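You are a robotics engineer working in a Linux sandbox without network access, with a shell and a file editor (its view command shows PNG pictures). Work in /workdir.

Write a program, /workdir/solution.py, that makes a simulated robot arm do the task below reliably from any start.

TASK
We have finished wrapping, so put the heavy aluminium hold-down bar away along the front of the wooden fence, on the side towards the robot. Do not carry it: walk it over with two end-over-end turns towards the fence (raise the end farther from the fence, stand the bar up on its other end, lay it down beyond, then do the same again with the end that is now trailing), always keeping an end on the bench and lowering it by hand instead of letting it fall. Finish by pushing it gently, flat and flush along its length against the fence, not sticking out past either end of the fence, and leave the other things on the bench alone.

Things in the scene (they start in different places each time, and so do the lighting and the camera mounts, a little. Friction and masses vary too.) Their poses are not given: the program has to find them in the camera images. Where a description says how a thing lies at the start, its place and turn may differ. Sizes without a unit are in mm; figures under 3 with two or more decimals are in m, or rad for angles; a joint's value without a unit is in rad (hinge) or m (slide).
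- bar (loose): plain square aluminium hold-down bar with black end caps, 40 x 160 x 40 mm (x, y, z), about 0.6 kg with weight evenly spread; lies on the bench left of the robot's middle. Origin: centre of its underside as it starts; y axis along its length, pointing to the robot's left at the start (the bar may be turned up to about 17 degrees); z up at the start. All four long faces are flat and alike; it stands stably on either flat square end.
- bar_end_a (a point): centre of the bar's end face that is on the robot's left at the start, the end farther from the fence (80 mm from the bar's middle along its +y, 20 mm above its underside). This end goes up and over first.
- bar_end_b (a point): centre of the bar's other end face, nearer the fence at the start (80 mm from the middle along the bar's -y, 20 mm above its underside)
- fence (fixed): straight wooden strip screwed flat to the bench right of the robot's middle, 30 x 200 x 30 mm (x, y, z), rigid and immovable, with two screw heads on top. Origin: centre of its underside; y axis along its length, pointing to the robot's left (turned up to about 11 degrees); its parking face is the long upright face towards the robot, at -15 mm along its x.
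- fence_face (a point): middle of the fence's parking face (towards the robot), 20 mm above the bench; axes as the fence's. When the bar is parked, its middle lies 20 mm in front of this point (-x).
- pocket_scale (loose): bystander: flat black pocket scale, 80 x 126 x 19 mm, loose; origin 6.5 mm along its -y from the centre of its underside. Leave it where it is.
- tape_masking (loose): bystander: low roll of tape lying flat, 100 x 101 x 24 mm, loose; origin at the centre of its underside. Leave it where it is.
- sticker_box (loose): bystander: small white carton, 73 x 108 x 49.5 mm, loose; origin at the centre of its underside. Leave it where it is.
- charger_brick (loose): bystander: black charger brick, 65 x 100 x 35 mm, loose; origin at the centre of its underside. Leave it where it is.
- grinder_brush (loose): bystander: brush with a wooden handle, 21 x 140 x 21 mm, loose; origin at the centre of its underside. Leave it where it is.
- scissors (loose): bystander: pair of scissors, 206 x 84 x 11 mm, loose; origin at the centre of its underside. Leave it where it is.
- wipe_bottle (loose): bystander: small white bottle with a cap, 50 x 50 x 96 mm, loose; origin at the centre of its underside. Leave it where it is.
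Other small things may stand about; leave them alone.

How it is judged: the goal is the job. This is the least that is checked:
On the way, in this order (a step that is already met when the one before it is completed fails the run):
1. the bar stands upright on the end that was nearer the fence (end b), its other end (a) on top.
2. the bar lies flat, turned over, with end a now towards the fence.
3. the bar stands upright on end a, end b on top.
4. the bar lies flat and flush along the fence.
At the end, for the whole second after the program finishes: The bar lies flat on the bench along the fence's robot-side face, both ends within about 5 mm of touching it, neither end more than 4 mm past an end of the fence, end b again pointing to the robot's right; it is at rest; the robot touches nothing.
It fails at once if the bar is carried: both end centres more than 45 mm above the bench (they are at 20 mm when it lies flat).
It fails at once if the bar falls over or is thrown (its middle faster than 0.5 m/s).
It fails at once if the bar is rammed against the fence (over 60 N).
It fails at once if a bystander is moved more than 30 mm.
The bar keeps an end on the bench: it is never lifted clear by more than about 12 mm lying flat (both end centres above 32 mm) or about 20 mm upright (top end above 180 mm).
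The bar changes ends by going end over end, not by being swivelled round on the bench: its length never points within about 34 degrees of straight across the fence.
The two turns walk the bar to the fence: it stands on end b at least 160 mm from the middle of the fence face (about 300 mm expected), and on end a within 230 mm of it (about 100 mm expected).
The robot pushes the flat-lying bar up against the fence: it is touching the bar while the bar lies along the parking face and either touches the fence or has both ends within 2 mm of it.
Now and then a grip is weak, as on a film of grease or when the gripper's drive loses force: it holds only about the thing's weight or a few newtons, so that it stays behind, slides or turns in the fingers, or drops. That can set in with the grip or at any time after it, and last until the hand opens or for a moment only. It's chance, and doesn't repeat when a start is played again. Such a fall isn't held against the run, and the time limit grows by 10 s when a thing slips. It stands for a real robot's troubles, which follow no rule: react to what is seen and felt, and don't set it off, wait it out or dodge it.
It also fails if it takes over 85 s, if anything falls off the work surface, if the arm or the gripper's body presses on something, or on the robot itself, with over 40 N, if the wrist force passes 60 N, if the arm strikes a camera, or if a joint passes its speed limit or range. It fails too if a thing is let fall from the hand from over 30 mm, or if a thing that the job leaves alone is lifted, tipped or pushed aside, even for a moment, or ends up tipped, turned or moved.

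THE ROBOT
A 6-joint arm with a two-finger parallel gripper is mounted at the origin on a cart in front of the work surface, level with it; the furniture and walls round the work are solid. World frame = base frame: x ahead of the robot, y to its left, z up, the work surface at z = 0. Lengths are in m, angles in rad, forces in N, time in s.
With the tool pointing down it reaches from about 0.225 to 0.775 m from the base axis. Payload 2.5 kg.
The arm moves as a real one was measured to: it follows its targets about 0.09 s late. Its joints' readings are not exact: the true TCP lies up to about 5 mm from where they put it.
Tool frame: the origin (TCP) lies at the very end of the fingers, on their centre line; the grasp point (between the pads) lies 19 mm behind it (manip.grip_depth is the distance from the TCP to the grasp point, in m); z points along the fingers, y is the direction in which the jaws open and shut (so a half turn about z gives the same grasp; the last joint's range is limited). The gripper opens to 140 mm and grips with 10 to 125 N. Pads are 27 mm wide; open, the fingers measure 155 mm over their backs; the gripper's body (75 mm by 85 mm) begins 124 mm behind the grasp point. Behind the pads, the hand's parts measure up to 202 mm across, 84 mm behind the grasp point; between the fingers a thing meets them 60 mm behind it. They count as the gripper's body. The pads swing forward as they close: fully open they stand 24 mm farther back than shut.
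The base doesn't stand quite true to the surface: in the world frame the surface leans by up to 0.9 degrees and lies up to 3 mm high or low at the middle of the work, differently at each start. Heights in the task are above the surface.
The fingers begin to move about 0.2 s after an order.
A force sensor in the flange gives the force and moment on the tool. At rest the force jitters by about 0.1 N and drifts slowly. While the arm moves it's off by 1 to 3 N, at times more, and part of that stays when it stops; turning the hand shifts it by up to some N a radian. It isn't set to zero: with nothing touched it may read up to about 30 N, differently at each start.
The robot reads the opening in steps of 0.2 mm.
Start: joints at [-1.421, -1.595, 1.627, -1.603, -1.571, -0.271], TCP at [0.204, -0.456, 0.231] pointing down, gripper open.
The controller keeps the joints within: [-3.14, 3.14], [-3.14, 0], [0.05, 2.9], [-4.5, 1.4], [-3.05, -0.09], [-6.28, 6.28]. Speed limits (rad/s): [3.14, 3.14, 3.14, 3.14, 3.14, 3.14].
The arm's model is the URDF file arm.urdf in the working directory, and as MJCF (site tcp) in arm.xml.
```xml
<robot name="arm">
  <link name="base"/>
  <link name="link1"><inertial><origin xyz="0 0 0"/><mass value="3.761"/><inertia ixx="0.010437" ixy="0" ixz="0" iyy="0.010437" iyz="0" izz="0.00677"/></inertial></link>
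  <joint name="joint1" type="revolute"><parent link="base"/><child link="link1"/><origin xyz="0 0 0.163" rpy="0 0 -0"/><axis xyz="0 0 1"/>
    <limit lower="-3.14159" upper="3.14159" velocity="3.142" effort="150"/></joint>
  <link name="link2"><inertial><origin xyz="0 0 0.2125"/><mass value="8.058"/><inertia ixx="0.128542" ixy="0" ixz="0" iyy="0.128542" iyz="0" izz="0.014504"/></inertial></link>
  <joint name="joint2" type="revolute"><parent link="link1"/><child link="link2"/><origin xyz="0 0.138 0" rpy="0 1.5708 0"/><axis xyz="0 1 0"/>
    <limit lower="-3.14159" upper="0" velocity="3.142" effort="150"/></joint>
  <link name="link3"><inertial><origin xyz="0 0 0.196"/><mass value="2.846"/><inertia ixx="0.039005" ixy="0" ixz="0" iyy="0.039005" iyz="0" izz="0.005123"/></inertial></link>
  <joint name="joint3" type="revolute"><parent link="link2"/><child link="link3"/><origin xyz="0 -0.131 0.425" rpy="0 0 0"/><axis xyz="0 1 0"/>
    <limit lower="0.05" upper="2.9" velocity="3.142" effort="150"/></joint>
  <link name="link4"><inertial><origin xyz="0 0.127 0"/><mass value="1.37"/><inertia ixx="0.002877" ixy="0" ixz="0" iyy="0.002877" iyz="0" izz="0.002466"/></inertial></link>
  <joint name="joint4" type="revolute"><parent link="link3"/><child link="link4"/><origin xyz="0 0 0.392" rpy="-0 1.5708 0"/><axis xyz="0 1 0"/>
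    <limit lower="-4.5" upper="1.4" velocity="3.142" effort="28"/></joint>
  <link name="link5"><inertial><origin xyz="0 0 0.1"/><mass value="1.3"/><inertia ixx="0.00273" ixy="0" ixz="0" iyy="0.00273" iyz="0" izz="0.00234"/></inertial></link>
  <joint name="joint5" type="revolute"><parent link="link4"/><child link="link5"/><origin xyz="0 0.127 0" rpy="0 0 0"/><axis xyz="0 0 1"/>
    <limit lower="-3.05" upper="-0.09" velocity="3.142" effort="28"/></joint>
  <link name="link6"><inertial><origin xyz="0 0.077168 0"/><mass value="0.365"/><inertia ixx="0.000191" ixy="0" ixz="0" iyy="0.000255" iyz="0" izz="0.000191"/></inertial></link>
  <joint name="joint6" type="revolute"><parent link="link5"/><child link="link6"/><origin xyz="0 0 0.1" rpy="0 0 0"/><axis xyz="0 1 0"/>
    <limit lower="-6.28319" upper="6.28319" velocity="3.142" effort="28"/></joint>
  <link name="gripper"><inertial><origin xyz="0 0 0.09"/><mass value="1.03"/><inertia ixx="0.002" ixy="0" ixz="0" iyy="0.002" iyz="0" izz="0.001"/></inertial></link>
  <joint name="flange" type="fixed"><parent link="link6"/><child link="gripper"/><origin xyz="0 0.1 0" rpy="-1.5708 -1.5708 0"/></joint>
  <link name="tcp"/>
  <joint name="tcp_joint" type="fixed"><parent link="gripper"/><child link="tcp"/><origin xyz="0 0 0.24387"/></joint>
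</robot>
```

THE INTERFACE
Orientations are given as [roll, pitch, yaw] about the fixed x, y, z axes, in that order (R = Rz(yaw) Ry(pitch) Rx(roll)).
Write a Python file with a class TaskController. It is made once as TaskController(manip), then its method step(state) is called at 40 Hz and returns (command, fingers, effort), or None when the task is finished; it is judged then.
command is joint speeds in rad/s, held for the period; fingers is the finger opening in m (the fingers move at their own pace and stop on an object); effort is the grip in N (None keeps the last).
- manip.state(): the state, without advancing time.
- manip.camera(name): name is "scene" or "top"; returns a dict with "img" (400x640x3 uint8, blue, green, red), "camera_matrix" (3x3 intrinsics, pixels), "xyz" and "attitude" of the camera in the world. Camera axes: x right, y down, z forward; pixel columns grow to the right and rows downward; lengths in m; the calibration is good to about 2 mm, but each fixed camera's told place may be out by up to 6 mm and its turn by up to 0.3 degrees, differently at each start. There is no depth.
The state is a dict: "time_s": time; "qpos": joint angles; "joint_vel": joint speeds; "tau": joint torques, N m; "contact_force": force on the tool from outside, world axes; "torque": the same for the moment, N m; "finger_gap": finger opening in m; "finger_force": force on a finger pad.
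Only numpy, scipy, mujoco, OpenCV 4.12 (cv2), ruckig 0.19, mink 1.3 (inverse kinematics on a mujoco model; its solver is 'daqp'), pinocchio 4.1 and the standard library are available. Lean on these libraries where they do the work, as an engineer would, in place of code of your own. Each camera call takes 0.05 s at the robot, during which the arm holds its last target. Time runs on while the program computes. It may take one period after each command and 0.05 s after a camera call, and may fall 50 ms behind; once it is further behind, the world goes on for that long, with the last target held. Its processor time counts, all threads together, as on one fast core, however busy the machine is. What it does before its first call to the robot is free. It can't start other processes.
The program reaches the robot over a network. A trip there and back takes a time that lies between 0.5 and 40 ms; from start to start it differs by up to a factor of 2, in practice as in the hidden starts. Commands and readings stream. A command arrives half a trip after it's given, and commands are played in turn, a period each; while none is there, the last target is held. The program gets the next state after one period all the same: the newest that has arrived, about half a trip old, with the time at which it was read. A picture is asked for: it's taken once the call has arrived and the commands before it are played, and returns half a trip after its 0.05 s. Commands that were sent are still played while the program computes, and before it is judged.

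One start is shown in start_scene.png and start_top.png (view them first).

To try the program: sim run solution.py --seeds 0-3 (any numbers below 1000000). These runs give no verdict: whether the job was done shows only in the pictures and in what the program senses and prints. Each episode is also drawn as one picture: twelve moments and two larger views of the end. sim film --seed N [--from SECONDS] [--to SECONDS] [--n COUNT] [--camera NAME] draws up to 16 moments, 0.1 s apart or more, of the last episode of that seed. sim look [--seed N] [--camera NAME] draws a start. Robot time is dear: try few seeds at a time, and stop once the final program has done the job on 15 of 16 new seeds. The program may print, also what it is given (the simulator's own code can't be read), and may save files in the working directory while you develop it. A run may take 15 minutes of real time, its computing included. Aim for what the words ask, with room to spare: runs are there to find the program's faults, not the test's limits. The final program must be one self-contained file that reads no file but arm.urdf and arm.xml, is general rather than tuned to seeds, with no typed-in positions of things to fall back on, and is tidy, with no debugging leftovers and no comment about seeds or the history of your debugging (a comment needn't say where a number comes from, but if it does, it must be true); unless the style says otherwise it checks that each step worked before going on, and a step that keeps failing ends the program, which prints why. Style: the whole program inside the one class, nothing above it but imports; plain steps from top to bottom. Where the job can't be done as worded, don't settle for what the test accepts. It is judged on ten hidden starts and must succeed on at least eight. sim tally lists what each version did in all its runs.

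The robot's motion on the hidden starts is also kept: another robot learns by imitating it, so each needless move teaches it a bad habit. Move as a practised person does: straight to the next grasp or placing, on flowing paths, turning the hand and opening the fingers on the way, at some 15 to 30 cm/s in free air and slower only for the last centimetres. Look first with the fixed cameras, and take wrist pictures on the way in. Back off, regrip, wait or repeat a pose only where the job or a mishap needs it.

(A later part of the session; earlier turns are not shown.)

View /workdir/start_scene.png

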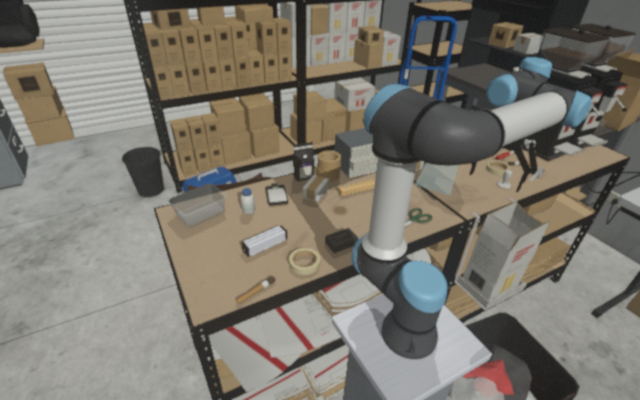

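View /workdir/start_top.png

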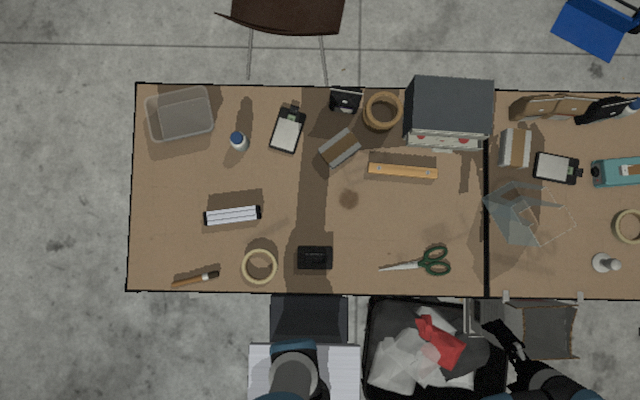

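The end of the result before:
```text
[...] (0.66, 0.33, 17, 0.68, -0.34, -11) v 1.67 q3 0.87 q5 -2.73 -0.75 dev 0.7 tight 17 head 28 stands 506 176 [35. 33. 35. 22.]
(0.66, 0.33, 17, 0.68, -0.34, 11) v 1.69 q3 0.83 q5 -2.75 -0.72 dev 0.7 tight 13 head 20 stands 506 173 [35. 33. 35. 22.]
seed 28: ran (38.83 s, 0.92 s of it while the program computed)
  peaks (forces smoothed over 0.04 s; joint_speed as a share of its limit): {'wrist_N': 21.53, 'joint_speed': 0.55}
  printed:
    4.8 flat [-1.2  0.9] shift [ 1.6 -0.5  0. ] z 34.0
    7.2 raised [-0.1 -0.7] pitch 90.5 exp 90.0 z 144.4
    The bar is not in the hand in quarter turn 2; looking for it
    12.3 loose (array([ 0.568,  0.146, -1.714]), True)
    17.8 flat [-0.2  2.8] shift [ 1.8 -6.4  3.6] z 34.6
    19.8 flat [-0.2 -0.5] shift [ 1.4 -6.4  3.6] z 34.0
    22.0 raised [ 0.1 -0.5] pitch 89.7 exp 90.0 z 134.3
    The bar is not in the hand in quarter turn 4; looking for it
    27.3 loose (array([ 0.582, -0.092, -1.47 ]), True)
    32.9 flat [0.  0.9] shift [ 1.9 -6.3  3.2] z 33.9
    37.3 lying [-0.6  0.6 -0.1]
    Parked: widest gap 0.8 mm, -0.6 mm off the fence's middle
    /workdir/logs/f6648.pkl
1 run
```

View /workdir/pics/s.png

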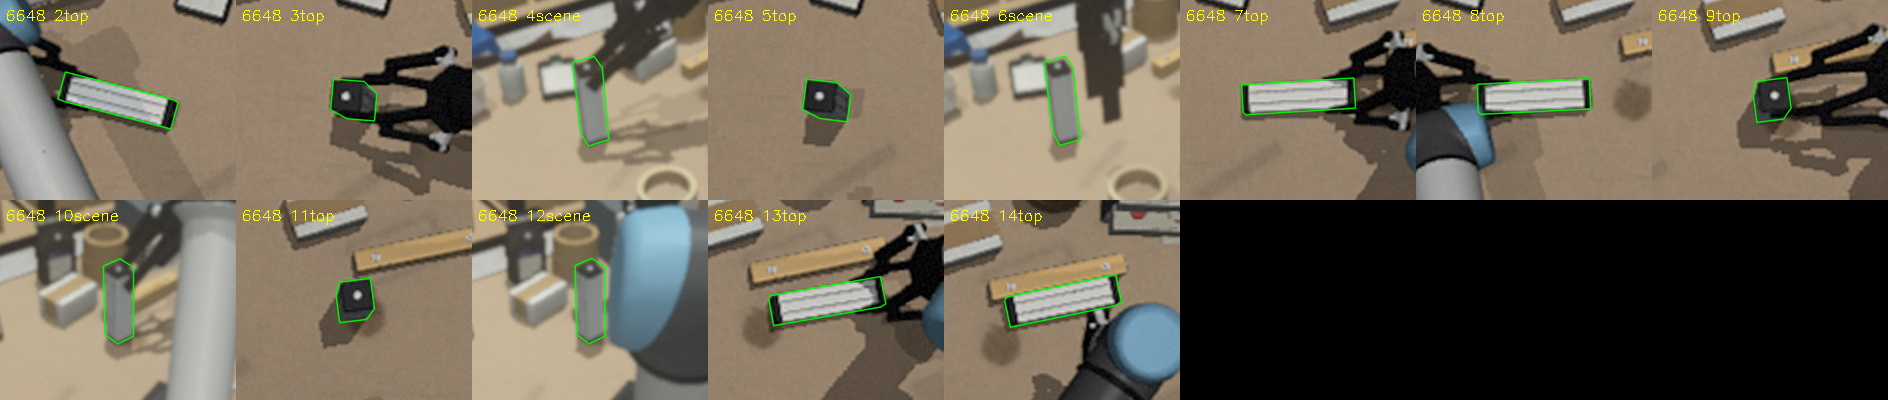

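```bash
cd /workdir; cat solution.py | sed -n 1,420p
```

```bash
cd /workdir; cat solution.py | sed -n '421,$p'; awk 'length>120' solution.py | wc -l
```

```text
import gc

import cv2
import mink
import mujoco
import numpy as np
import ruckig
from scipy.interpolate import BSpline
from scipy.ndimage import map_coordinates
from scipy.optimize import least_squares
from scipy.spatial.transform import Rotation


class TaskController:
    """Walks the bar end over end to the fence and pushes it flush.

    The walk is four quarter turns (raise, lower, raise, lower), each with its own grip.
    The hand turns with the bar, and the wrist force keeps the bar's foot on the bench.

    station: [x, y, heading] of a resting bar or the fence; the heading is the way the bar walks.
    pitch:   how far the gripped end has swung: 0 trailing, pi/2 on top, pi leading.
    hold:    [the hand's tilt when the bar lies flat, the grasp point's distance from the foot].
    hand:    [x, y, z, heading, lean] of the grasp point; a positive lean puts the wrist ahead.
    All places are as the top camera sees them; self.shift takes them to the robot's frame.
    """

    DT = 0.025
    UP = np.array([0.0, 0.0, 1.0])
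    QUARTER = np.pi / 2
    BAR = np.array([0.160, 0.040, 0.040])       # length, width, height
    FENCE = np.array([0.200, 0.030, 0.030])
    BOTTLE = np.array([0.050, 0.050, 0.096])
    PARKED = 0.035                              # middle of the fence to middle of the parked bar
    GAP = 0.025                                 # left for a finger when the bar is laid by the fence
    ABOVE = 0.034                               # grasp point above the underside of the lying bar
    HOLDS = np.array([[0.61, 0.136], [0.58, 0.136], [0.61, 0.136], [0.39, 0.136]])   # preferred, per quarter
    STANDING = np.radians(6)                    # tilt from which the bar settles gently by itself
    GRIP = 80.0
    PRESS = 4.0                                 # load on the bench beyond the bar's weight
    MAP_ORIGIN, MAP_SIZE = np.array([0.25, -0.55]), np.array([0.6, 1.1])    # the bench within reach
    CELL, FINE_CELL = 0.004, 0.002

    class Failure(Exception):
        pass

    def __init__(self, manip):
        self.manip = manip
        self.arm = mink.Configuration(mujoco.MjModel.from_xml_path("arm.xml"))
        self.tcp_task = mink.FrameTask("tcp", "site", 1.0, 1.0, lm_damping=1e-3)
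        self.state = None
        self.fingers = 0.14
        self.shift = np.zeros(3)
        self.scene_shift = np.zeros(2)
        self.unloaded = []                      # (lean, vertical force) read with an empty hand
        self.tint, self.clutter = {}, {}
        self.script = self.run()
        cv2.setNumThreads(1)
        gc.freeze()                             # a full collection would stall the arm in mid-move

    def step(self, state):
        self.state = state
        try:
            return next(self.script, None)
        except self.Failure as why:
            print("Stopped:", why)
            return None

    # ------------------------------------------------------------------ the job

    def run(self):
        self.take_over()
        bar = self.survey()
        self.plan(0, bar)

        done, setbacks = 0, 0
        while done < 4:
            before = done
            done, bar = yield from self.quarter_turn(done, bar)
            setbacks += done <= before
            if setbacks > 4:
                raise self.Failure(f"quarter turn {before + 1} keeps failing")

        for _ in range(5):
            along, gap, skew = self.from_fence(bar)
            if abs(along) > 0.016 and gap < 0.005:
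                yield from self.push_along_fence(bar)
                bar = self.see_lying(self.before_fence(0.0, 0.0))
                continue
            touched = yield from self.push_to_fence(bar)
            bar = self.see_lying(self.before_fence(0.0, along))
            along, gap, skew = self.from_fence(bar)
            gap += self.BAR[0] / 2 * abs(skew)
            if touched and gap < 0.004 and abs(along) < 0.019:
                print(f"Parked: widest gap {1e3 * gap:.1f} mm, {1e3 * along:.1f} mm off the fence's middle")
                return
        raise self.Failure("the bar will not lie flush along the fence")

    def quarter_turn(self, k, bar):
        """Grips, makes quarter turn k and lets go. Returns the quarters done and the bar's station."""
        if np.linalg.norm((bar - self.route[k]) * [1, 1, 0.1]) > 0.016:
            self.plan(k, bar)
        target, hold = self.route[k + 1], self.holds[k]
        lowering = k % 2 == 1
        pitch = lowering * self.QUARTER
        foot = self.foot(k, bar, target, 0.0)

        grasp = self.turn_pose(k, bar, target, hold, 0.0)
        holding = yield from self.grip(grasp)
        if holding:
            if not lowering:
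                self.see_held_flat(bar, as_planned=False)
                bar = bar + np.r_[self.hand[:2] - grasp[:2], 0]
            angle = yield from self.swing(
                lambda a: self.turn_pose(k, bar, target, hold, a), self.QUARTER, to_flat=lowering, wary=True)
            foot = self.foot(k, bar, target, angle)
            holding, pitch, bar = yield from self.set_down(foot, pitch + angle, past_upright=lowering)
            if holding and not lowering and angle == pitch == self.QUARTER:
                # Standing, the bar is taller than planned by the bench's height error plus the
                # camera's lengthways error, and is seen further on by the one less the other.
                ahead = self.ahead_of(bar[2])
                taller, further = self.hand[2] - hold[1], (bar - target) @ ahead
                if max(abs(taller), abs(further)) < 0.014:
                    self.recalibrate(0.4 * ((further - taller) * ahead - (further + taller) * self.UP))

        if holding:
            done = k - lowering + round(pitch / self.QUARTER)
            yield from self.release({0: 0.060, 2: 0.056, 4: 0.049}.get(done, 0.068))
            return done, bar

        print(f"The bar is not in the hand in quarter turn {k + 1}; looking for it")
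        yield from self.stand_back()
        bar, upright = self.see_loose(foot)
        fell_ahead = (bar[:2] - foot) @ self.ahead_of(self.hand[3])[:2] > 0
        return k - lowering + (1 if upright else 2 * int(fell_ahead)), bar

    def grip(self, grasp):
        """Goes to the grasp, closing on arrival. True if the fingers stop on the bar."""
        if self.hand[2] > 0.2:
            self.fingers = self.BAR[1] + np.clip(self.room_for_hand(grasp[None]).min(), 0.016, 0.036)
            halfway = self.hand + (grasp - self.hand) * [0.5, 0.5, 0, 0.7, 0.4]
            over = self.backed(grasp, 0.07) * [1, 1, 1, 1, 0.6] + [0, 0, 0.07, 0, 0]
            path = [halfway, over, self.backed(grasp, 0.07), grasp]
        elif np.linalg.norm(grasp[:3] - self.hand[:3]) > 0.08 and grasp[2] < 0.1:
            path = [self.backed(self.hand, 0.07), self.backed(grasp, 0.07), grasp]
        else:
            path = [grasp]
        if not (yield from self.move(path, close_at=-0.2)):
            return False

        free, still = self.force(), 0
        for _ in range(40):
            gap = self.state["finger_gap"]
            yield self.servo(self.hand)
            if self.state["finger_gap"] > 0.053:
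                free = self.force()
            still = still + 1 if gap < 0.05 and abs(self.state["finger_gap"] - gap) < 0.0005 else 0
            if still == 2:
                break
        self.unloaded.append((self.hand[4], free[2]))
        return self.holding()

    def swing(self, path, span, to_flat, wary=False):
        """Follows path(angle) with the foot kept lightly on the bench. Returns the angle reached.

        A swing to flat ends when the gripped end is felt to land. Any swing stops if the bar
        is lost or jams; a wary one also stops when the grip goes weak or shifts.
        """
        top_rate, acceleration = 1.0, 2.2
        end = span + 0.3 * to_flat
        gap = self.state["finger_gap"]
        angle = rate = lift = load = 0.0
        recent, stopping = [self.state] * 2, False
        while angle < end and not (stopping and rate <= 0):
            excess = self.pressing() - self.PRESS
            load += (0.25 if excess > load else 0.02) * (excess - load)
            height = self.hand[2]
            if to_flat and (height < 0.022 or height < 0.075 and self.landed(recent[0])):
                angle = span
                break
            if to_flat and not self.holding():
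                break
            recent = [recent[1], self.state]
            slipping = self.state["finger_force"] < 0.7 * self.GRIP or abs(self.state["finger_gap"] - gap) > 0.0015
            if not stopping and (not self.holding() or abs(lift) > 0.02 or load > 30 or (wary and slipping)):
                print(f"The grip slips or the bar jams {np.degrees(angle):.0f} degrees into a swing")
                stopping = True

            limit = min(top_rate, np.sqrt(1.6 * acceleration * (end - angle)) + 0.01)
            if to_flat:
                limit = min(limit, (0.009 + 2.1 * max(height - max(lift, 0) - self.ABOVE - 0.004, 0)) / 0.14)
            limit *= 0.0 if stopping else np.clip(1.4 - load / 25, 0.3, 1)
            rate += np.clip(limit - rate, -3 * acceleration * self.DT, acceleration * self.DT)
            angle = min(angle + rate * self.DT, end)
            # The hand gives way to a load, and comes down faster when the foot is going light.
            lift += np.clip(0.0006 * excess + 0.001 * min(excess + 4, 0), -0.012, 0.02) * self.DT
            yield self.servo(path(angle) + [0, 0, lift, 0, 0])

        for _ in range(5):
            yield self.servo(self.hand + [0, 0, 0.0005 * max(self.pressing() - self.PRESS, 0) * self.DT, 0, 0])
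        return min(angle, span)

    def set_down(self, foot, pitch, past_upright):
        """Checks that the held bar rests on a face, and if not swings it onto the nearest one.

        Returns whether it is still held, its pitch and its station.
        """
        ahead = self.ahead_of(self.hand[3])[:2]
        for attempt in range(5):
            if not self.holding():
                return False, pitch, None
            bar = np.r_[foot - self.foot_offset(pitch, past_upright) * ahead, self.hand[3]]
            laid = min(pitch, np.pi - pitch) < 0.01
            if laid and self.hand[2] < 0.052:
                return True, pitch, self.see_held_flat(bar, as_planned=attempt == 0)
            bar, pitch = self.see_held_raised(bar, pitch)
            rest = self.QUARTER * round(pitch / self.QUARTER)
            if abs(pitch - rest) < (self.STANDING if laid or rest == self.QUARTER else np.radians(2)):
                return True, rest, bar

            print(f"The bar is {np.degrees(abs(rest - pitch)):.0f} degrees from resting; setting it down")
            past_upright = pitch > self.QUARTER
            foot = bar[:2] + self.foot_offset(pitch, past_upright) * ahead
            start, to_flat = self.hand, rest != self.QUARTER
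            sense = 1 if past_upright == to_flat else -1
            angle = yield from self.swing(lambda a: self.pivoted(start, foot, sense * a), abs(rest - pitch), to_flat)
            pitch += sense * angle
        raise self.Failure("the bar cannot be brought to rest on a face")

    def release(self, opening):
        self.fingers = opening
        for _ in range(40):
            yield self.servo(self.hand)
            if self.state["finger_gap"] > 0.046:
                self.unloaded.append((self.hand[4], self.force()[2]))
                return
        raise self.Failure("the fingers do not open")

    def stand_back(self):
        """Opens the hand and takes it up and out of the top camera's view of the bench."""
        self.fingers = 0.06
        clear = np.array([0.37, self.hand[1], 0.22, self.hand[3], 0.0])
        out = self.backed(self.hand, 0.08)
        yield from self.move([out, np.r_[out[:2], max(out[2], 0.22), out[3:]], clear], guarded=False)
        yield from self.wait(0.15)

    def push_to_fence(self, bar):
        _, gap, skew = self.from_fence(bar)
        reach = self.BAR[1] / 2 + 0.0075 + 0.02 * abs(skew)
        return (yield from self.push(bar, self.left_of(self.fence[2]), reach, gap, overrun=0.015))

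    def push_along_fence(self, bar):
        along = self.from_fence(bar)[0]
        direction = -np.sign(along) * self.ahead_of(self.fence[2])
        # Pushing a little to the outside steers the bar's nose towards the fence.
        aim = bar - 0.004 * self.left_of(self.fence[2])
        yield from self.push(aim, direction, self.BAR[0] / 2 + 0.0135, abs(along), overrun=0.0)

    def push(self, bar, direction, reach, distance, overrun):
        """Slides the bar with shut fingers, which meet it `reach` from its middle, and withdraws.

        True if the bar was felt to come up against something.
        """
        run_up = 0.008
        forward, up = np.r_[direction, 0, 0], np.r_[self.UP, 0, 0]
        start = np.r_[bar[:2], 0.032, self.fence[2], 0] - (reach + run_up) * forward
        if self.clearance(start[None, :2])[0] < 0.02:
            start += 0.009 * up
        path = [start + 0.07 * up, start + 0.04 * up, start]
        if self.hand[2] < 0.1:
            path = [self.hand + max(z - self.hand[2], 0) * up for z in (0.075, 0.105)] + path
        if not (yield from self.move(path, close_at=0.3)):
            raise self.Failure("something is in the way of the fingers beside the bar")

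        free, left, speed, resistance = self.force(), run_up + distance, 0.0, 0.0
        while left > -overrun and resistance < 8:
            limit = np.clip(3.5 * (left - 0.001), 0.008, 0.06) * np.clip(1.5 - resistance / 7, 0.3, 1)
            speed = min(limit, speed + 0.25 * self.DT)
            left -= speed * self.DT
            yield self.servo(self.hand + speed * self.DT * forward)
            resistance += 0.6 * ((free - self.force()) @ direction - resistance)

        away = self.hand - np.r_[0.08 * self.left_of(self.fence[2]), 0, 0] + 0.09 * up
        yield from self.move([self.hand - 0.012 * forward, self.hand - 0.012 * forward + 0.07 * up, away], guarded=False)
        yield from self.wait(0.1)
        return resistance >= 8

    # ------------------------------------------------------------------ touch

    def force(self):
        return np.array(self.state["contact_force"])

    def holding(self):
        return 0.030 < self.state["finger_gap"] < 0.046

    def landed(self, earlier):
        """Whether force and moment have jumped since an earlier state, as they do on touching down."""
        push_up = self.force()[2] - earlier["contact_force"][2]
        twist = np.linalg.norm(np.subtract(self.state["torque"], earlier["torque"]))
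        return push_up > 2.5 and twist > 0.4 or self.pressing() > 18

    def pressing(self):
        """Upward force on the hand; the sensor's zero follows the lean as seen with an empty hand."""
        leans, forces = np.transpose(self.unloaded)
        spread = leans - leans.mean()
        slope = spread @ forces / (spread @ spread + 0.25)
        return self.force()[2] - forces[-1] - slope * (self.hand[4] - leans[-1])

    # ------------------------------------------------------------------ planning

    def plan(self, first, start):
        """Lays out the walk from quarter turn `first` on: self.route (stations) and self.holds.

        The bar is laid down before the fence's middle. Only if other things leave no room for
        that is it laid down further along, to be slid into place afterwards.
        """
        options = [self.lay_out(first, start, 0.0, leeway=0.010)]
        if options[0][1] < 0.007:
            options += [self.lay_out(first, start, along, leeway=0.075) for along in (-0.06, 0.06)]
            options[0][1] += 0.003
        (self.route, self.holds), _ = max(options, key=lambda option: option[1])

    def lay_out(self, first, start, along, leeway):
        """The walk on which the foot slides least while bar, fingers and arm have room.

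        Returns its stations and holds, and how close it comes to anything once under way.
        """
        count = 4 - first
        face = self.fence[:2] - self.FENCE[1] / 2 * self.left_of(self.fence[2])[:2]

        def unpack(x):
            end, holds, between = np.split(x, [3, 3 + 2 * count])
            stations = np.vstack([np.tile(start, (first + 1, 1)), between.reshape(-1, 3), self.before_fence(*end)])
            return stations, np.vstack([self.HOLDS[:first], holds.reshape(-1, 2)])

        def cost(x):
            stations, holds = unpack(x)
            gap, along, skew = x[:3]
            pusher = self.before_fence(gap + 0.034, along)[None, :2]
            beyond = holds - np.clip(holds, [0.25, 0.108], [0.78, 0.144])
            terms = [((holds - self.HOLDS) * [0.15, 3]).ravel(), (beyond * [5, 60]).ravel(),
                     1.5 * (gap - self.GAP), 0.15 * skew, 0.0005 * along / leeway ** 2,
                     40 * max(abs(along) - leeway, 0), 2 * np.maximum(0.018 - self.clearance(pusher), 0)]
            for k in range(first, 4):
                a, b = stations[k], stations[k + 1]
                slide = self.foot(k, a, b, self.QUARTER) - self.foot(k, a, b, 0.0)
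                hand, room = self.room_in_turn(k, a, b, holds[k])
                terms += [slide, 0.08 * (b[2] - a[2]), 2 * max(abs(b[2] - self.fence[2]) - 0.65, 0), self.strain(hand),
                          0.2 * np.maximum(0.025 - room, 0).ravel(), 0.03 * np.logaddexp(0, 1 - room / 0.004).ravel()]
                if k == 0:
                    # The camera's error is not known yet, so the fingers come in wide.
                    terms.append(2 * np.maximum(0.028 - self.room_for_hand(hand[:1]), 0).ravel())
                    terms.append(self.strain(self.backed(hand[0], 0.03)[None]))
                if k % 2 == 0:
                    # The first stand is to be well away from the fence, the second close to it.
                    spare = np.linalg.norm(b[:2] - face) - 0.195
                    terms.append(10 * (min(spare, 0) if k == 0 else max(spare, 0)))
            return np.hstack(terms)

        between = np.linspace(start, self.before_fence(self.GAP, along), count + 1)[1:-1]
        guess = np.r_[self.GAP, along, 0, self.HOLDS[first:].ravel(), between.ravel()]
        stations, holds = unpack(self.minimise(cost, guess, 1e-2))
        rooms = np.hstack([self.room_in_turn(k, stations[k], stations[k + 1], holds[k])[1] for k in range(first, 4)])
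        return [(stations, holds), rooms[:, 2:].min()]

    def room_in_turn(self, k, a, b, hold):
        """Hand poses through a quarter turn, and for each the room round the bar's low part and the hand."""
        angles = np.linspace(0, self.QUARTER, 9)
        side, rise = (1, angles[::-1]) if k % 2 else (-1, angles)
        hand, foot = self.turn_pose(k, a, b, hold, angles), self.foot(k, a, b, angles)
        out, left = side * self.ahead_of(hand[:, 3])[:, :2], self.left_of(hand[:, 3])[:, :2]
        half = self.BAR[1] / 2
        heel = foot - (self.BAR[2] * np.sin(rise))[:, None] * out
        toe = foot + (np.cos(rise) * np.minimum(self.BAR[0], 0.05 / (np.sin(rise) + 1e-6)))[:, None] * out
        spine = np.linspace(heel + half * out, toe - half * out, 9)
        corners = np.array([end + s * half * left for end in (heel, toe) for s in (-1, 1)])
        return hand, np.vstack([self.clearance(spine) - half, self.clearance(corners), self.room_for_hand(hand) - 0.003])

    def room_for_hand(self, hand):
        """Room round a hand shut on the bar: its pads may meet anything, its wider links the bottle."""
        back, ahead, left = self.back_of(hand), self.ahead_of(hand[:, 3]), self.left_of(hand[:, 3])
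        pads = np.array([hand[:, :3] + d * ahead + s * 0.028 * left for d in (-0.018, 0, 0.018) for s in (-1, 1)])
        rooms = [self.clearance(pads[..., :2]) + np.maximum(hand[:, 2] - 0.07, 0)]
        edge = 0.012 * np.cross(left, back)
        links = np.array([hand[:, :3] + d * back + s * width * left + e * edge
                          for d, width in ((0.045, 0.05), (0.07, 0.055), (0.095, 0.06)) for s in (-1, 1) for e in (-1, 1)])
        for bottle in self.bottles:
            beside = np.linalg.norm(links[..., :2] - bottle, axis=2) - self.BOTTLE[0] / 2
            rooms.append(np.maximum(beside, links[..., 2] - self.BOTTLE[2]))
        return np.vstack(rooms)

    def strain(self, hand):
        """How far hand poses go towards a stretched elbow or a wrist in line with the shoulder."""
        back = self.back_of(hand)
        wrist = hand[:, :3] + (0.344 - self.manip.grip_depth) * back
        radius = np.maximum(np.hypot(wrist[:, 0], wrist[:, 1]), 0.14)
        shoulder_axis = self.left_of(np.arctan2(wrist[:, 1], wrist[:, 0]) - np.arcsin(0.134 / radius))
        link = np.cross(shoulder_axis, back)
        sine = np.linalg.norm(link, axis=1)
        forearm_end = wrist - 0.1 * link / sine[:, None] - 0.134 * shoulder_axis
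        reach = np.linalg.norm(forearm_end - 0.163 * self.UP, axis=1)
        return np.r_[10 * np.maximum(reach - 0.785, 0), np.maximum(0.38 - sine, 0)]

    def clearance(self, xy):
        """Distance to the nearest thing. The fence, which cannot be knocked aside, counts as farther."""
        cells = np.moveaxis((xy - self.MAP_ORIGIN) / self.FINE_CELL, -1, 0)
        things = map_coordinates(self.room, cells, output=float, order=1, mode="nearest")
        axes = np.array([self.ahead_of(self.fence[2]), self.left_of(self.fence[2])])[:, :2]
        outside = np.abs((xy - self.fence[:2]) @ axes.T) - self.FENCE[:2] / 2
        fence = np.linalg.norm(np.maximum(outside, 0), axis=-1) + np.minimum(outside.max(axis=-1), 0)
        return np.minimum(things, fence + 0.002)

    @staticmethod
    def minimise(residuals, guess, tolerance):
        change = least_squares(lambda d: residuals(guess + d - 1), np.ones(len(guess)),
                               method="lm", x_scale=1.0, diff_step=2e-4, ftol=tolerance, max_nfev=20).x - 1
        return guess + change

    # ------------------------------------------------------------------ geometry

    def turn_pose(self, k, a, b, hold, angle):
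```

```text
        """The hand, `angle` into quarter turn k from station a to station b."""
        tilt, along = hold
        side, rise = (1, self.QUARTER - angle) if k % 2 else (-1, angle)
        heading = a[2] + self.ease(angle / self.QUARTER / (0.7 if k % 2 else 1.0)) * (b[2] - a[2])
        out = np.asarray(side * (along * np.cos(rise) - self.ABOVE * np.sin(rise)))
        xy = self.foot(k, a, b, angle) + out[..., None] * self.ahead_of(heading)[..., :2]
        z = along * np.sin(rise) + self.ABOVE * np.cos(rise)
        return np.stack([xy[..., 0], xy[..., 1], z, heading, side * (tilt - rise)], axis=-1)

    def foot(self, k, a, b, angle):
        """The edge the bar turns on. It slides while the bar is low, which twists the grip least."""
        long, short = self.BAR[:2] / 2
        start = a[:2] + (short if k % 2 else long) * self.ahead_of(a[2])[:2]
        end = b[:2] - (long if k % 2 else short) * self.ahead_of(b[2])[:2]
        share = self.ease((angle / self.QUARTER - 0.25 * (k % 2)) / 0.75)
        return start + share[..., None] * (end - start)

    def foot_offset(self, pitch, past_upright):
        """How far ahead of the bar's middle its foot is."""
        return (self.BAR[0] * np.cos(pitch) + (1 if past_upright else -1) * self.BAR[2] * np.sin(pitch)) / 2

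    def pivoted(self, hand, foot, angle):
        turn, edge = Rotation.from_rotvec(angle * self.left_of(hand[3])), np.r_[foot, 0]
        return np.r_[edge + turn.apply(hand[:3] - edge), hand[3], hand[4] + angle]

    def before_fence(self, gap, along, skew=0.0):
        offset = along * self.ahead_of(self.fence[2]) - (self.PARKED + gap) * self.left_of(self.fence[2])
        return self.fence + offset + [0, 0, skew]

    def from_fence(self, bar):
        """The bar's offset along the fence, the gap at its middle, and its skew."""
        offset = np.r_[bar[:2] - self.fence[:2], 0]
        heading = self.fence[2]
        return offset @ self.ahead_of(heading), -offset @ self.left_of(heading) - self.PARKED, bar[2] - heading

    def corners(self, station, size, pitch=0.0):
        ahead, cos, sin = self.ahead_of(station[2]), np.cos(pitch), np.sin(pitch)
        axes = np.array([cos * ahead - sin * self.UP, self.left_of(station[2]), sin * ahead + cos * self.UP])
        points = (np.indices((2, 2, 2)).reshape(3, -1).T - 0.5) * size @ axes
        return points + [station[0], station[1], -points[:, 2].min()]

    def backed(self, hand, distance):
        return hand + np.r_[distance * self.back_of(hand), 0, 0]

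    def back_of(self, hand):
        lean = hand[..., 4:5]
        return np.cos(lean) * self.UP + np.sin(lean) * self.ahead_of(hand[..., 3])

    def left_of(self, heading):
        return self.ahead_of(heading + self.QUARTER)

    @staticmethod
    def ahead_of(heading):
        return np.array([np.cos(heading), np.sin(heading), 0 * heading]).T

    @staticmethod
    def ease(share):
        share = np.clip(share, 0, 1)
        return np.asarray(share ** 2 * (3 - 2 * share))

    # ------------------------------------------------------------------ motion

    def take_over(self):
        self.arm.update(np.array(self.state["qpos"]))
        tcp = self.arm.data.site("tcp")
        axes = tcp.xmat.reshape(3, 3)
        self.jaw_sign = 1.0 if axes[0, 1] > 0 else -1.0
        left = self.jaw_sign * axes[:, 1]
        self.hand = np.r_[tcp.xpos - self.manip.grip_depth * axes[:, 2], np.arctan2(left[1], left[0]) - self.QUARTER, 0]
        self.unloaded.append((0.0, self.force()[2]))

    def servo(self, hand):
        """The command that brings the arm's target to this hand pose in one period."""
        self.hand = hand
        z, y = -self.back_of(hand), self.jaw_sign * self.left_of(hand[3])
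        turn = mink.SO3.from_matrix(np.column_stack([np.cross(y, z), y, z]))
        place = hand[:3] + self.shift + self.manip.grip_depth * z
        self.tcp_task.set_target(mink.SE3.from_rotation_and_translation(turn, place))
        before = self.arm.q
        for _ in range(2):
            self.arm.integrate_inplace(mink.solve_ik(self.arm, [self.tcp_task], 1.0, "daqp", 1e-6), 1.0)
        speed = (self.arm.q - before) / self.DT
        speed /= max(1.0, np.abs(speed).max() / 2.6)
        self.arm.update(before + speed * self.DT)
        return speed, self.fingers, self.GRIP

    def recalibrate(self, error):
        """Notes that the hand is `error` away from where it was thought to be, without moving it."""
        self.shift = self.shift - error
        self.hand = self.hand + np.r_[error, 0, 0]

    def move(self, poses, close_at=None, guarded=True):
        """Flows past the poses to the last one. False if the hand bumps into something.

        close_at is when to order the fingers shut: seconds from the start or, if negative, the end.
        """
        points, degree = np.vstack([self.hand, *poses]), min(3, len(poses))
        knots = np.r_[np.zeros(degree), np.linspace(0, 1, len(points) - degree + 1), np.ones(degree)]
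        curve, u = BSpline(knots, points, degree), np.linspace(0, 1, 300)
        strides = np.linalg.norm(np.diff(curve(u), axis=0) * [1, 1, 1, 0.18, 0.18], axis=1)
        arc = np.r_[0, np.cumsum(strides + 1e-8)]

        request, profile = ruckig.InputParameter(1), ruckig.Trajectory(1)
        request.target_position = [arc[-1]]
        request.max_velocity, request.max_acceleration, request.max_jerk = [0.3], [0.7], [3.5]
        ruckig.Ruckig(1).calculate(request, profile)

        if close_at is not None and close_at < 0:
            close_at += profile.duration
        usual = self.force()
        for time in np.linspace(0, profile.duration, int(profile.duration / self.DT) + 2)[1:]:
            if close_at is not None and time >= close_at:
                self.fingers = 0.0
            yield self.servo(curve(np.interp(profile.at_time(time)[0][0], arc, u)))
            usual += 0.05 * (self.force() - usual)
            if guarded and np.linalg.norm(self.force() - usual) > 18:
                return False
        return True

    def wait(self, seconds):
        for _ in range(round(seconds / self.DT)):
            yield self.servo(self.hand)

    # ------------------------------------------------------------------ sight

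    def survey(self):
        """Finds the fence, the bar and everything else on the bench. Returns the bar's station."""
        top, scene = self.look("top"), self.look("scene")
        blue, green = top["chroma"][..., 0], top["chroma"][..., 1]

        fence = self.search(top, np.clip((np.maximum(green, 0) - blue) / 0.18, 0, 1), self.FENCE, 20)
        bar = self.search(top, np.clip(blue / 0.25, 0, 1), self.BAR, 30)
        if fence is None or bar is None:
            raise self.Failure("cannot find the " + ("fence" if fence is None else "bar"))
        wood = self.likeness(top, self.tint_of(top, fence, self.FENCE))
        self.fence = self.fit([(top, wood, np.ones_like(wood))], lambda s: self.corners(s, self.FENCE), fence)

        seen = {}
        for view in (top, scene):
            name = view["name"]
            self.tint[name] = self.tint_of(view, bar, self.BAR)
            self.clutter[name] = np.zeros(blue.shape, bool)
            evidence = self.evidence(view)
            seen[name] = self.fit([evidence], lambda s: self.corners(s, self.BAR), bar)
            alike = cv2.dilate((evidence[1] > 0.4).astype(np.uint8), np.ones((3, 3), np.uint8)) > 0
            self.clutter[name] = alike & ~self.outline(view, self.corners(seen[name], self.BAR), 3)
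        bar = seen["top"]
        self.scene_shift = bar[:2] - seen["scene"][:2]

        self.map_things(top, bar)
        return bar

    def map_things(self, top, bar):
        """Maps the signed distance to whatever is not bench, bar or fence, and finds the bottle."""
        blue, green = cv2.split(cv2.GaussianBlur(top["chroma"], (3, 3), 0.7))
        odd = (np.abs(blue) > 0.11) | (green > 0.055) | (top["bright"] > 0.2)
        odd &= ~self.outline(top, self.corners(bar, self.BAR), 3)
        odd &= ~self.outline(top, self.corners(self.fence, self.FENCE), 3)
        _, labels, stats, _ = cv2.connectedComponentsWithStats(odd.astype(np.uint8))
        odd &= stats[labels, cv2.CC_STAT_AREA] >= 20
        outlines, _ = cv2.findContours(odd.astype(np.uint8), cv2.RETR_LIST, cv2.CHAIN_APPROX_SIMPLE)
        solid = odd.astype(np.uint8)
        for contour in outlines:
            if cv2.contourArea(contour) < 1500:
                cv2.drawContours(solid, [contour], 0, 1, cv2.FILLED)
        taken = np.uint8(self.sample(top, np.float32(solid), self.grid(0.015, self.FINE_CELL)) > 0.5)
        outside, inside = (cv2.distanceTransform(m, cv2.DIST_L2, cv2.DIST_MASK_PRECISE) for m in (1 - taken, taken))
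        self.room = self.FINE_CELL * (outside - inside + taken - 0.5)

        # The bottle is the one tall thing near the bar's way; it is known by its blue cap.
        capped = self.sample(top, np.float32((blue > self.tint["top"][0] + 0.22) & (top["bright"] > -1.0)), self.grid(self.BOTTLE[2], self.CELL))
        _, _, stats, middles = cv2.connectedComponentsWithStats(np.uint8(capped > 0.5))
        area = stats[:, cv2.CC_STAT_AREA]
        self.bottles = self.MAP_ORIGIN + self.CELL * middles[(area > 20) & (area < 200), ::-1]

    def see_held_flat(self, expected, as_planned):
        """Where the gripped, lying bar is.

        The jaws centre it, which shows the camera's error sideways. After a turn that went
        as planned, a small error lengthways is put down to the camera too.
        """
        ahead = self.ahead_of(expected[2])
        evidence = [self.evidence(self.look("top"))]
        guesses = [expected + d * ahead for d in np.arange(-0.08, 0.081, 0.005)]
        guess = max(guesses, key=lambda s: self.support(evidence, self.corners(s, self.BAR))
                    - 300 * np.linalg.norm(s - expected))
        bar = self.fit(evidence, lambda s: self.corners(s, self.BAR), guess)

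        left = self.left_of(bar[2])
        error = (np.r_[bar[:2] - self.hand[:2], 0] @ left) * left
        further = (bar - expected) @ ahead
        if as_planned and abs(further) < 0.014:
            error += further * ahead
        if np.linalg.norm(error) < 0.02:
            self.recalibrate(error)
        return bar

    def see_held_raised(self, expected, pitch):
        """The station and pitch of the gripped bar standing on its foot."""
        ahead, left = self.ahead_of(expected[2]), self.left_of(expected[2])
        evidence = [self.evidence(self.look(name)) for name in ("top", "scene")]

        def corners(p):
            return self.corners(expected + p[0] * ahead + p[2] * left, self.BAR, pitch + p[1])

        def off_axis(p):
            across = np.sin(pitch + p[1]) * ahead + np.cos(pitch + p[1]) * self.UP
            return (self.hand[:3] - corners(p).mean(axis=0)) @ across

        # The pads stay near their place across the bar, or they would have lost it.
        usual = off_axis(np.zeros(3))

        def doubt(p):
            return np.array([120 * (off_axis(p) - usual), 30 * p[0], 8 * p[1], 200 * p[2]])

        guesses = [np.array([d - 0.056 * np.sin(pitch) * turn, turn, 0])
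                   for turn in np.arange(-0.54, 0.55, 0.06) for d in np.arange(-0.032, 0.033, 0.008)]
        guess = max(guesses, key=lambda p: self.support(evidence, corners(p)) - doubt(p) @ doubt(p))
        found = self.fit(evidence, corners, guess, doubt)
        if abs(pitch + found[1] - self.QUARTER) < self.STANDING:
            found[::2] = self.fit(evidence[:1], lambda p: corners([p[0], self.QUARTER - pitch, p[1]]), found[::2])
        return expected + found[0] * ahead, np.clip(pitch + found[1], 0, np.pi)

    def see_lying(self, expected):
        """Where the lying bar is, the hand being clear of it."""
        evidence = self.evidence(self.look("top"))
        corners = self.corners(expected, self.BAR)
        if self.support([evidence], corners) < 0.7 * self.outline(evidence[0], corners, 0).sum():
            found = self.search(evidence[0], evidence[1] * evidence[2], self.BAR, 85)
            expected = expected if found is None else found
        return self.fit([evidence], lambda s: self.corners(s, self.BAR), expected)

    def see_loose(self, foot):
        """The station of a bar that left the hand near `foot`, and whether it stands upright."""
        evidence = [self.evidence(self.look(name)) for name in ("top", "scene")]
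        top, alike, known = evidence[0]
        lying = self.search(top, alike * known, self.BAR, 85)
        if lying is not None:
            return self.fit(evidence[:1], lambda s: self.corners(s, self.BAR), lying), False

        def corners(station):
            return self.corners(station, self.BAR, self.QUARTER)

        steps = np.arange(-0.048, 0.049, 0.008)
        guess = max((np.r_[foot + [x, y], self.hand[3]] for x in steps for y in steps),
                    key=lambda s: self.support(evidence, corners(s)))
        if self.support(evidence[:1], corners(guess)) < 80:
            raise self.Failure("the bar is lost from sight")
        return self.fit(evidence[:1], corners, guess), True

    def look(self, name):
        """A picture, with its colours taken relative to the bench's so that lighting drops out."""
        view = dict(self.manip.camera(name), name=name)
        view["axes"] = Rotation.from_euler("xyz", view["attitude"]).as_matrix()
        view["xyz"] = np.array(view["xyz"]) + np.r_[self.scene_shift * (name == "scene"), 0]
        colour = cv2.log(view["img"].astype(np.float32) + 4)
        bench = self.sample(view, colour, self.grid(0.0, 0.012)[7:37, 13:80]).reshape(-1, 3)
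        warm = bench[bench[:, 2] - bench[:, 0] > 0.15]
        blue, green, red = cv2.split(colour - np.median(warm if len(warm) else bench, axis=0))
        view["chroma"] = cv2.merge([blue - (green + red) / 2, green - red])
        view["bright"] = (blue + green + red) / 3
        return view

    def tint_of(self, view, station, size):
        return np.median(view["chroma"][self.outline(view, self.corners(station, size * [0.8, 0.6, 1]), 0)], axis=0)

    @staticmethod
    def likeness(view, tint):
        return np.clip(view["chroma"] @ (tint / (tint @ tint)), 0, 1)

    def evidence(self, view):
        """The view, how bar-like each pixel is, and which pixels can be trusted about that.

        Grey or black pixels say nothing where the robot or another thing could be their cause.
        """
        dark = np.clip((-1.0 - view["bright"]) / 0.3, 0, 1)
        alike = np.maximum(self.likeness(view, self.tint[view["name"]]), dark)

        joint = {name: self.arm.data.body(name).xpos - self.shift
                 for name in ("link1", "link2", "link3", "link4", "link5", "link6")}
        elbow = joint["link2"] + 0.425 * self.arm.data.body("link2").xmat[2::3]
        grasp, back, left = self.hand[:3], self.back_of(self.hand), self.left_of(self.hand[3])
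        half = self.state["finger_gap"] / 2
        knuckles = [grasp + 0.09 * back + s * (half + 0.04) * left for s in (-1, 1)]
        tips = [grasp - 0.015 * back + s * half * left for s in (-1, 1)]
        chain = [np.zeros(3), joint["link1"], joint["link2"], elbow, *(joint[f"link{i}"] for i in (3, 4, 5, 6))]
        radii = (0.09, 0.095, 0.062, 0.09, 0.06, 0.07, 0.07)
        limbs = [*zip(chain, chain[1:], radii), *((chain[i], chain[i], 0.085) for i in (5, 6, 7))]
        limbs += [(joint["link6"], grasp + 0.15 * back, 0.055), (*knuckles, 0.03)]
        fingers = [(tip, knuckle, 0.028) for tip, knuckle in zip(tips, knuckles)]

        hidden = self.clutter[view["name"]] | self.capsules(view, limbs)
        hidden |= self.capsules(view, fingers) & (view["bright"] < -0.7)
        return view, alike, 1.0 - (hidden & ((alike > 0.3) | (view["bright"] < -0.9)))

    def search(self, view, alike, size, spread):
        """The best place on the bench for a lying strip of this size, or None if none fits."""
        plan_view = self.sample(view, alike.astype(np.float32), self.grid(size[2], self.CELL))
        offsets = self.CELL * (np.indices((61, 61)).transpose(1, 2, 0) - 30)
        best, station = 0.4, None
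        for heading in np.radians(np.arange(-90 - spread, -89 + spread, 5)):
            axes = np.array([self.ahead_of(heading), self.left_of(heading)])[:, :2]
            outside = (np.abs(offsets @ axes.T) - size[:2] / 2).max(axis=2)
            body, rim = outside < 0, (outside > 0.004) & (outside < 0.016)
            score = cv2.filter2D(plan_view, -1, np.float32(body / body.sum() - rim / rim.sum()))
            cell = np.unravel_index(score.argmax(), score.shape)
            if score[cell] > best:
                best, station = score[cell], np.r_[self.MAP_ORIGIN + self.CELL * np.array(cell), heading]
        return station

    def support(self, evidence, corners):
        """Pixels for, less pixels against, a box with these corners."""
        total = 0.0
        for view, alike, known in evidence:
            hull = cv2.convexHull(self.project(view, corners))
            x, y, width, height = cv2.boundingRect(np.maximum(hull, 0))
            window = np.s_[y:y + height, x:x + width]
            votes = (2 * alike[window] - 1) * known[window]
            if votes.size:
                inside = cv2.fillConvexPoly(np.zeros(votes.shape, np.uint8), np.int32((hull - [x, y]) * 16), 1, shift=4)
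                total += votes[inside > 0].sum()
        return total

    def fit(self, evidence, corners, guess, doubt=lambda p: []):
        """Refines the guess until the outline of corners(guess) matches the pictures."""
        patches = []
        for view, alike, known in evidence:
            rows, cols = np.nonzero(self.outline(view, corners(guess), 5) & (known > 0))
            patches.append((view, np.column_stack([cols, rows]), alike[rows, cols]))

        def mismatch(p):
            terms = [doubt(p), 5 * (p - guess)]
            for view, pixels, alike in patches:
                hull = cv2.convexHull(self.project(view, corners(p)))[:, 0].astype(float)
                edges = np.roll(hull, -1, axis=0) - hull
                inward = edges[:, ::-1] * [-1, 1] / np.linalg.norm(edges, axis=1)[:, None]
                depth = (pixels @ inward.T - (hull * inward).sum(axis=1)).min(axis=1)
                terms.append(0.5 + 0.5 * np.tanh(depth / 0.8) - alike)
            return np.concatenate(terms)

        return self.minimise(mismatch, guess, 1e-3)

    def outline(self, view, corners, margin):
        hull = cv2.convexHull(self.project(view, corners))
        mask = cv2.fillConvexPoly(np.zeros(view["bright"].shape, np.uint8), np.int32(hull * 16), 1, shift=4)
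        return cv2.dilate(mask, np.ones((2 * margin + 1, 2 * margin + 1), np.uint8)) > 0

    def capsules(self, view, parts):
        mask = np.zeros(view["bright"].shape, np.uint8)
        for a, b, radius in parts:
            ends = np.array([a, b])
            depth = max(((ends - view["xyz"]) @ view["axes"][:, 2]).min(), 0.1)
            width = round(2 * radius * view["camera_matrix"][0][0] / depth)
            cv2.line(mask, *self.project(view, ends).round().astype(int).tolist(), 1, width)
        return mask > 0

    def grid(self, height, cell):
        xy = self.MAP_ORIGIN + cell * np.indices(np.int32(self.MAP_SIZE / cell)).transpose(1, 2, 0)
        return np.dstack([xy, np.full(xy.shape[:2], height)])

    def sample(self, view, image, points):
        return cv2.remap(image, self.project(view, points), None, cv2.INTER_LINEAR)

    @staticmethod
    def project(view, points):
        rays = (points - view["xyz"]) @ view["axes"] @ np.transpose(view["camera_matrix"])
        return (rays[..., :2] / rays[..., 2:]).astype(np.float32)
4
```

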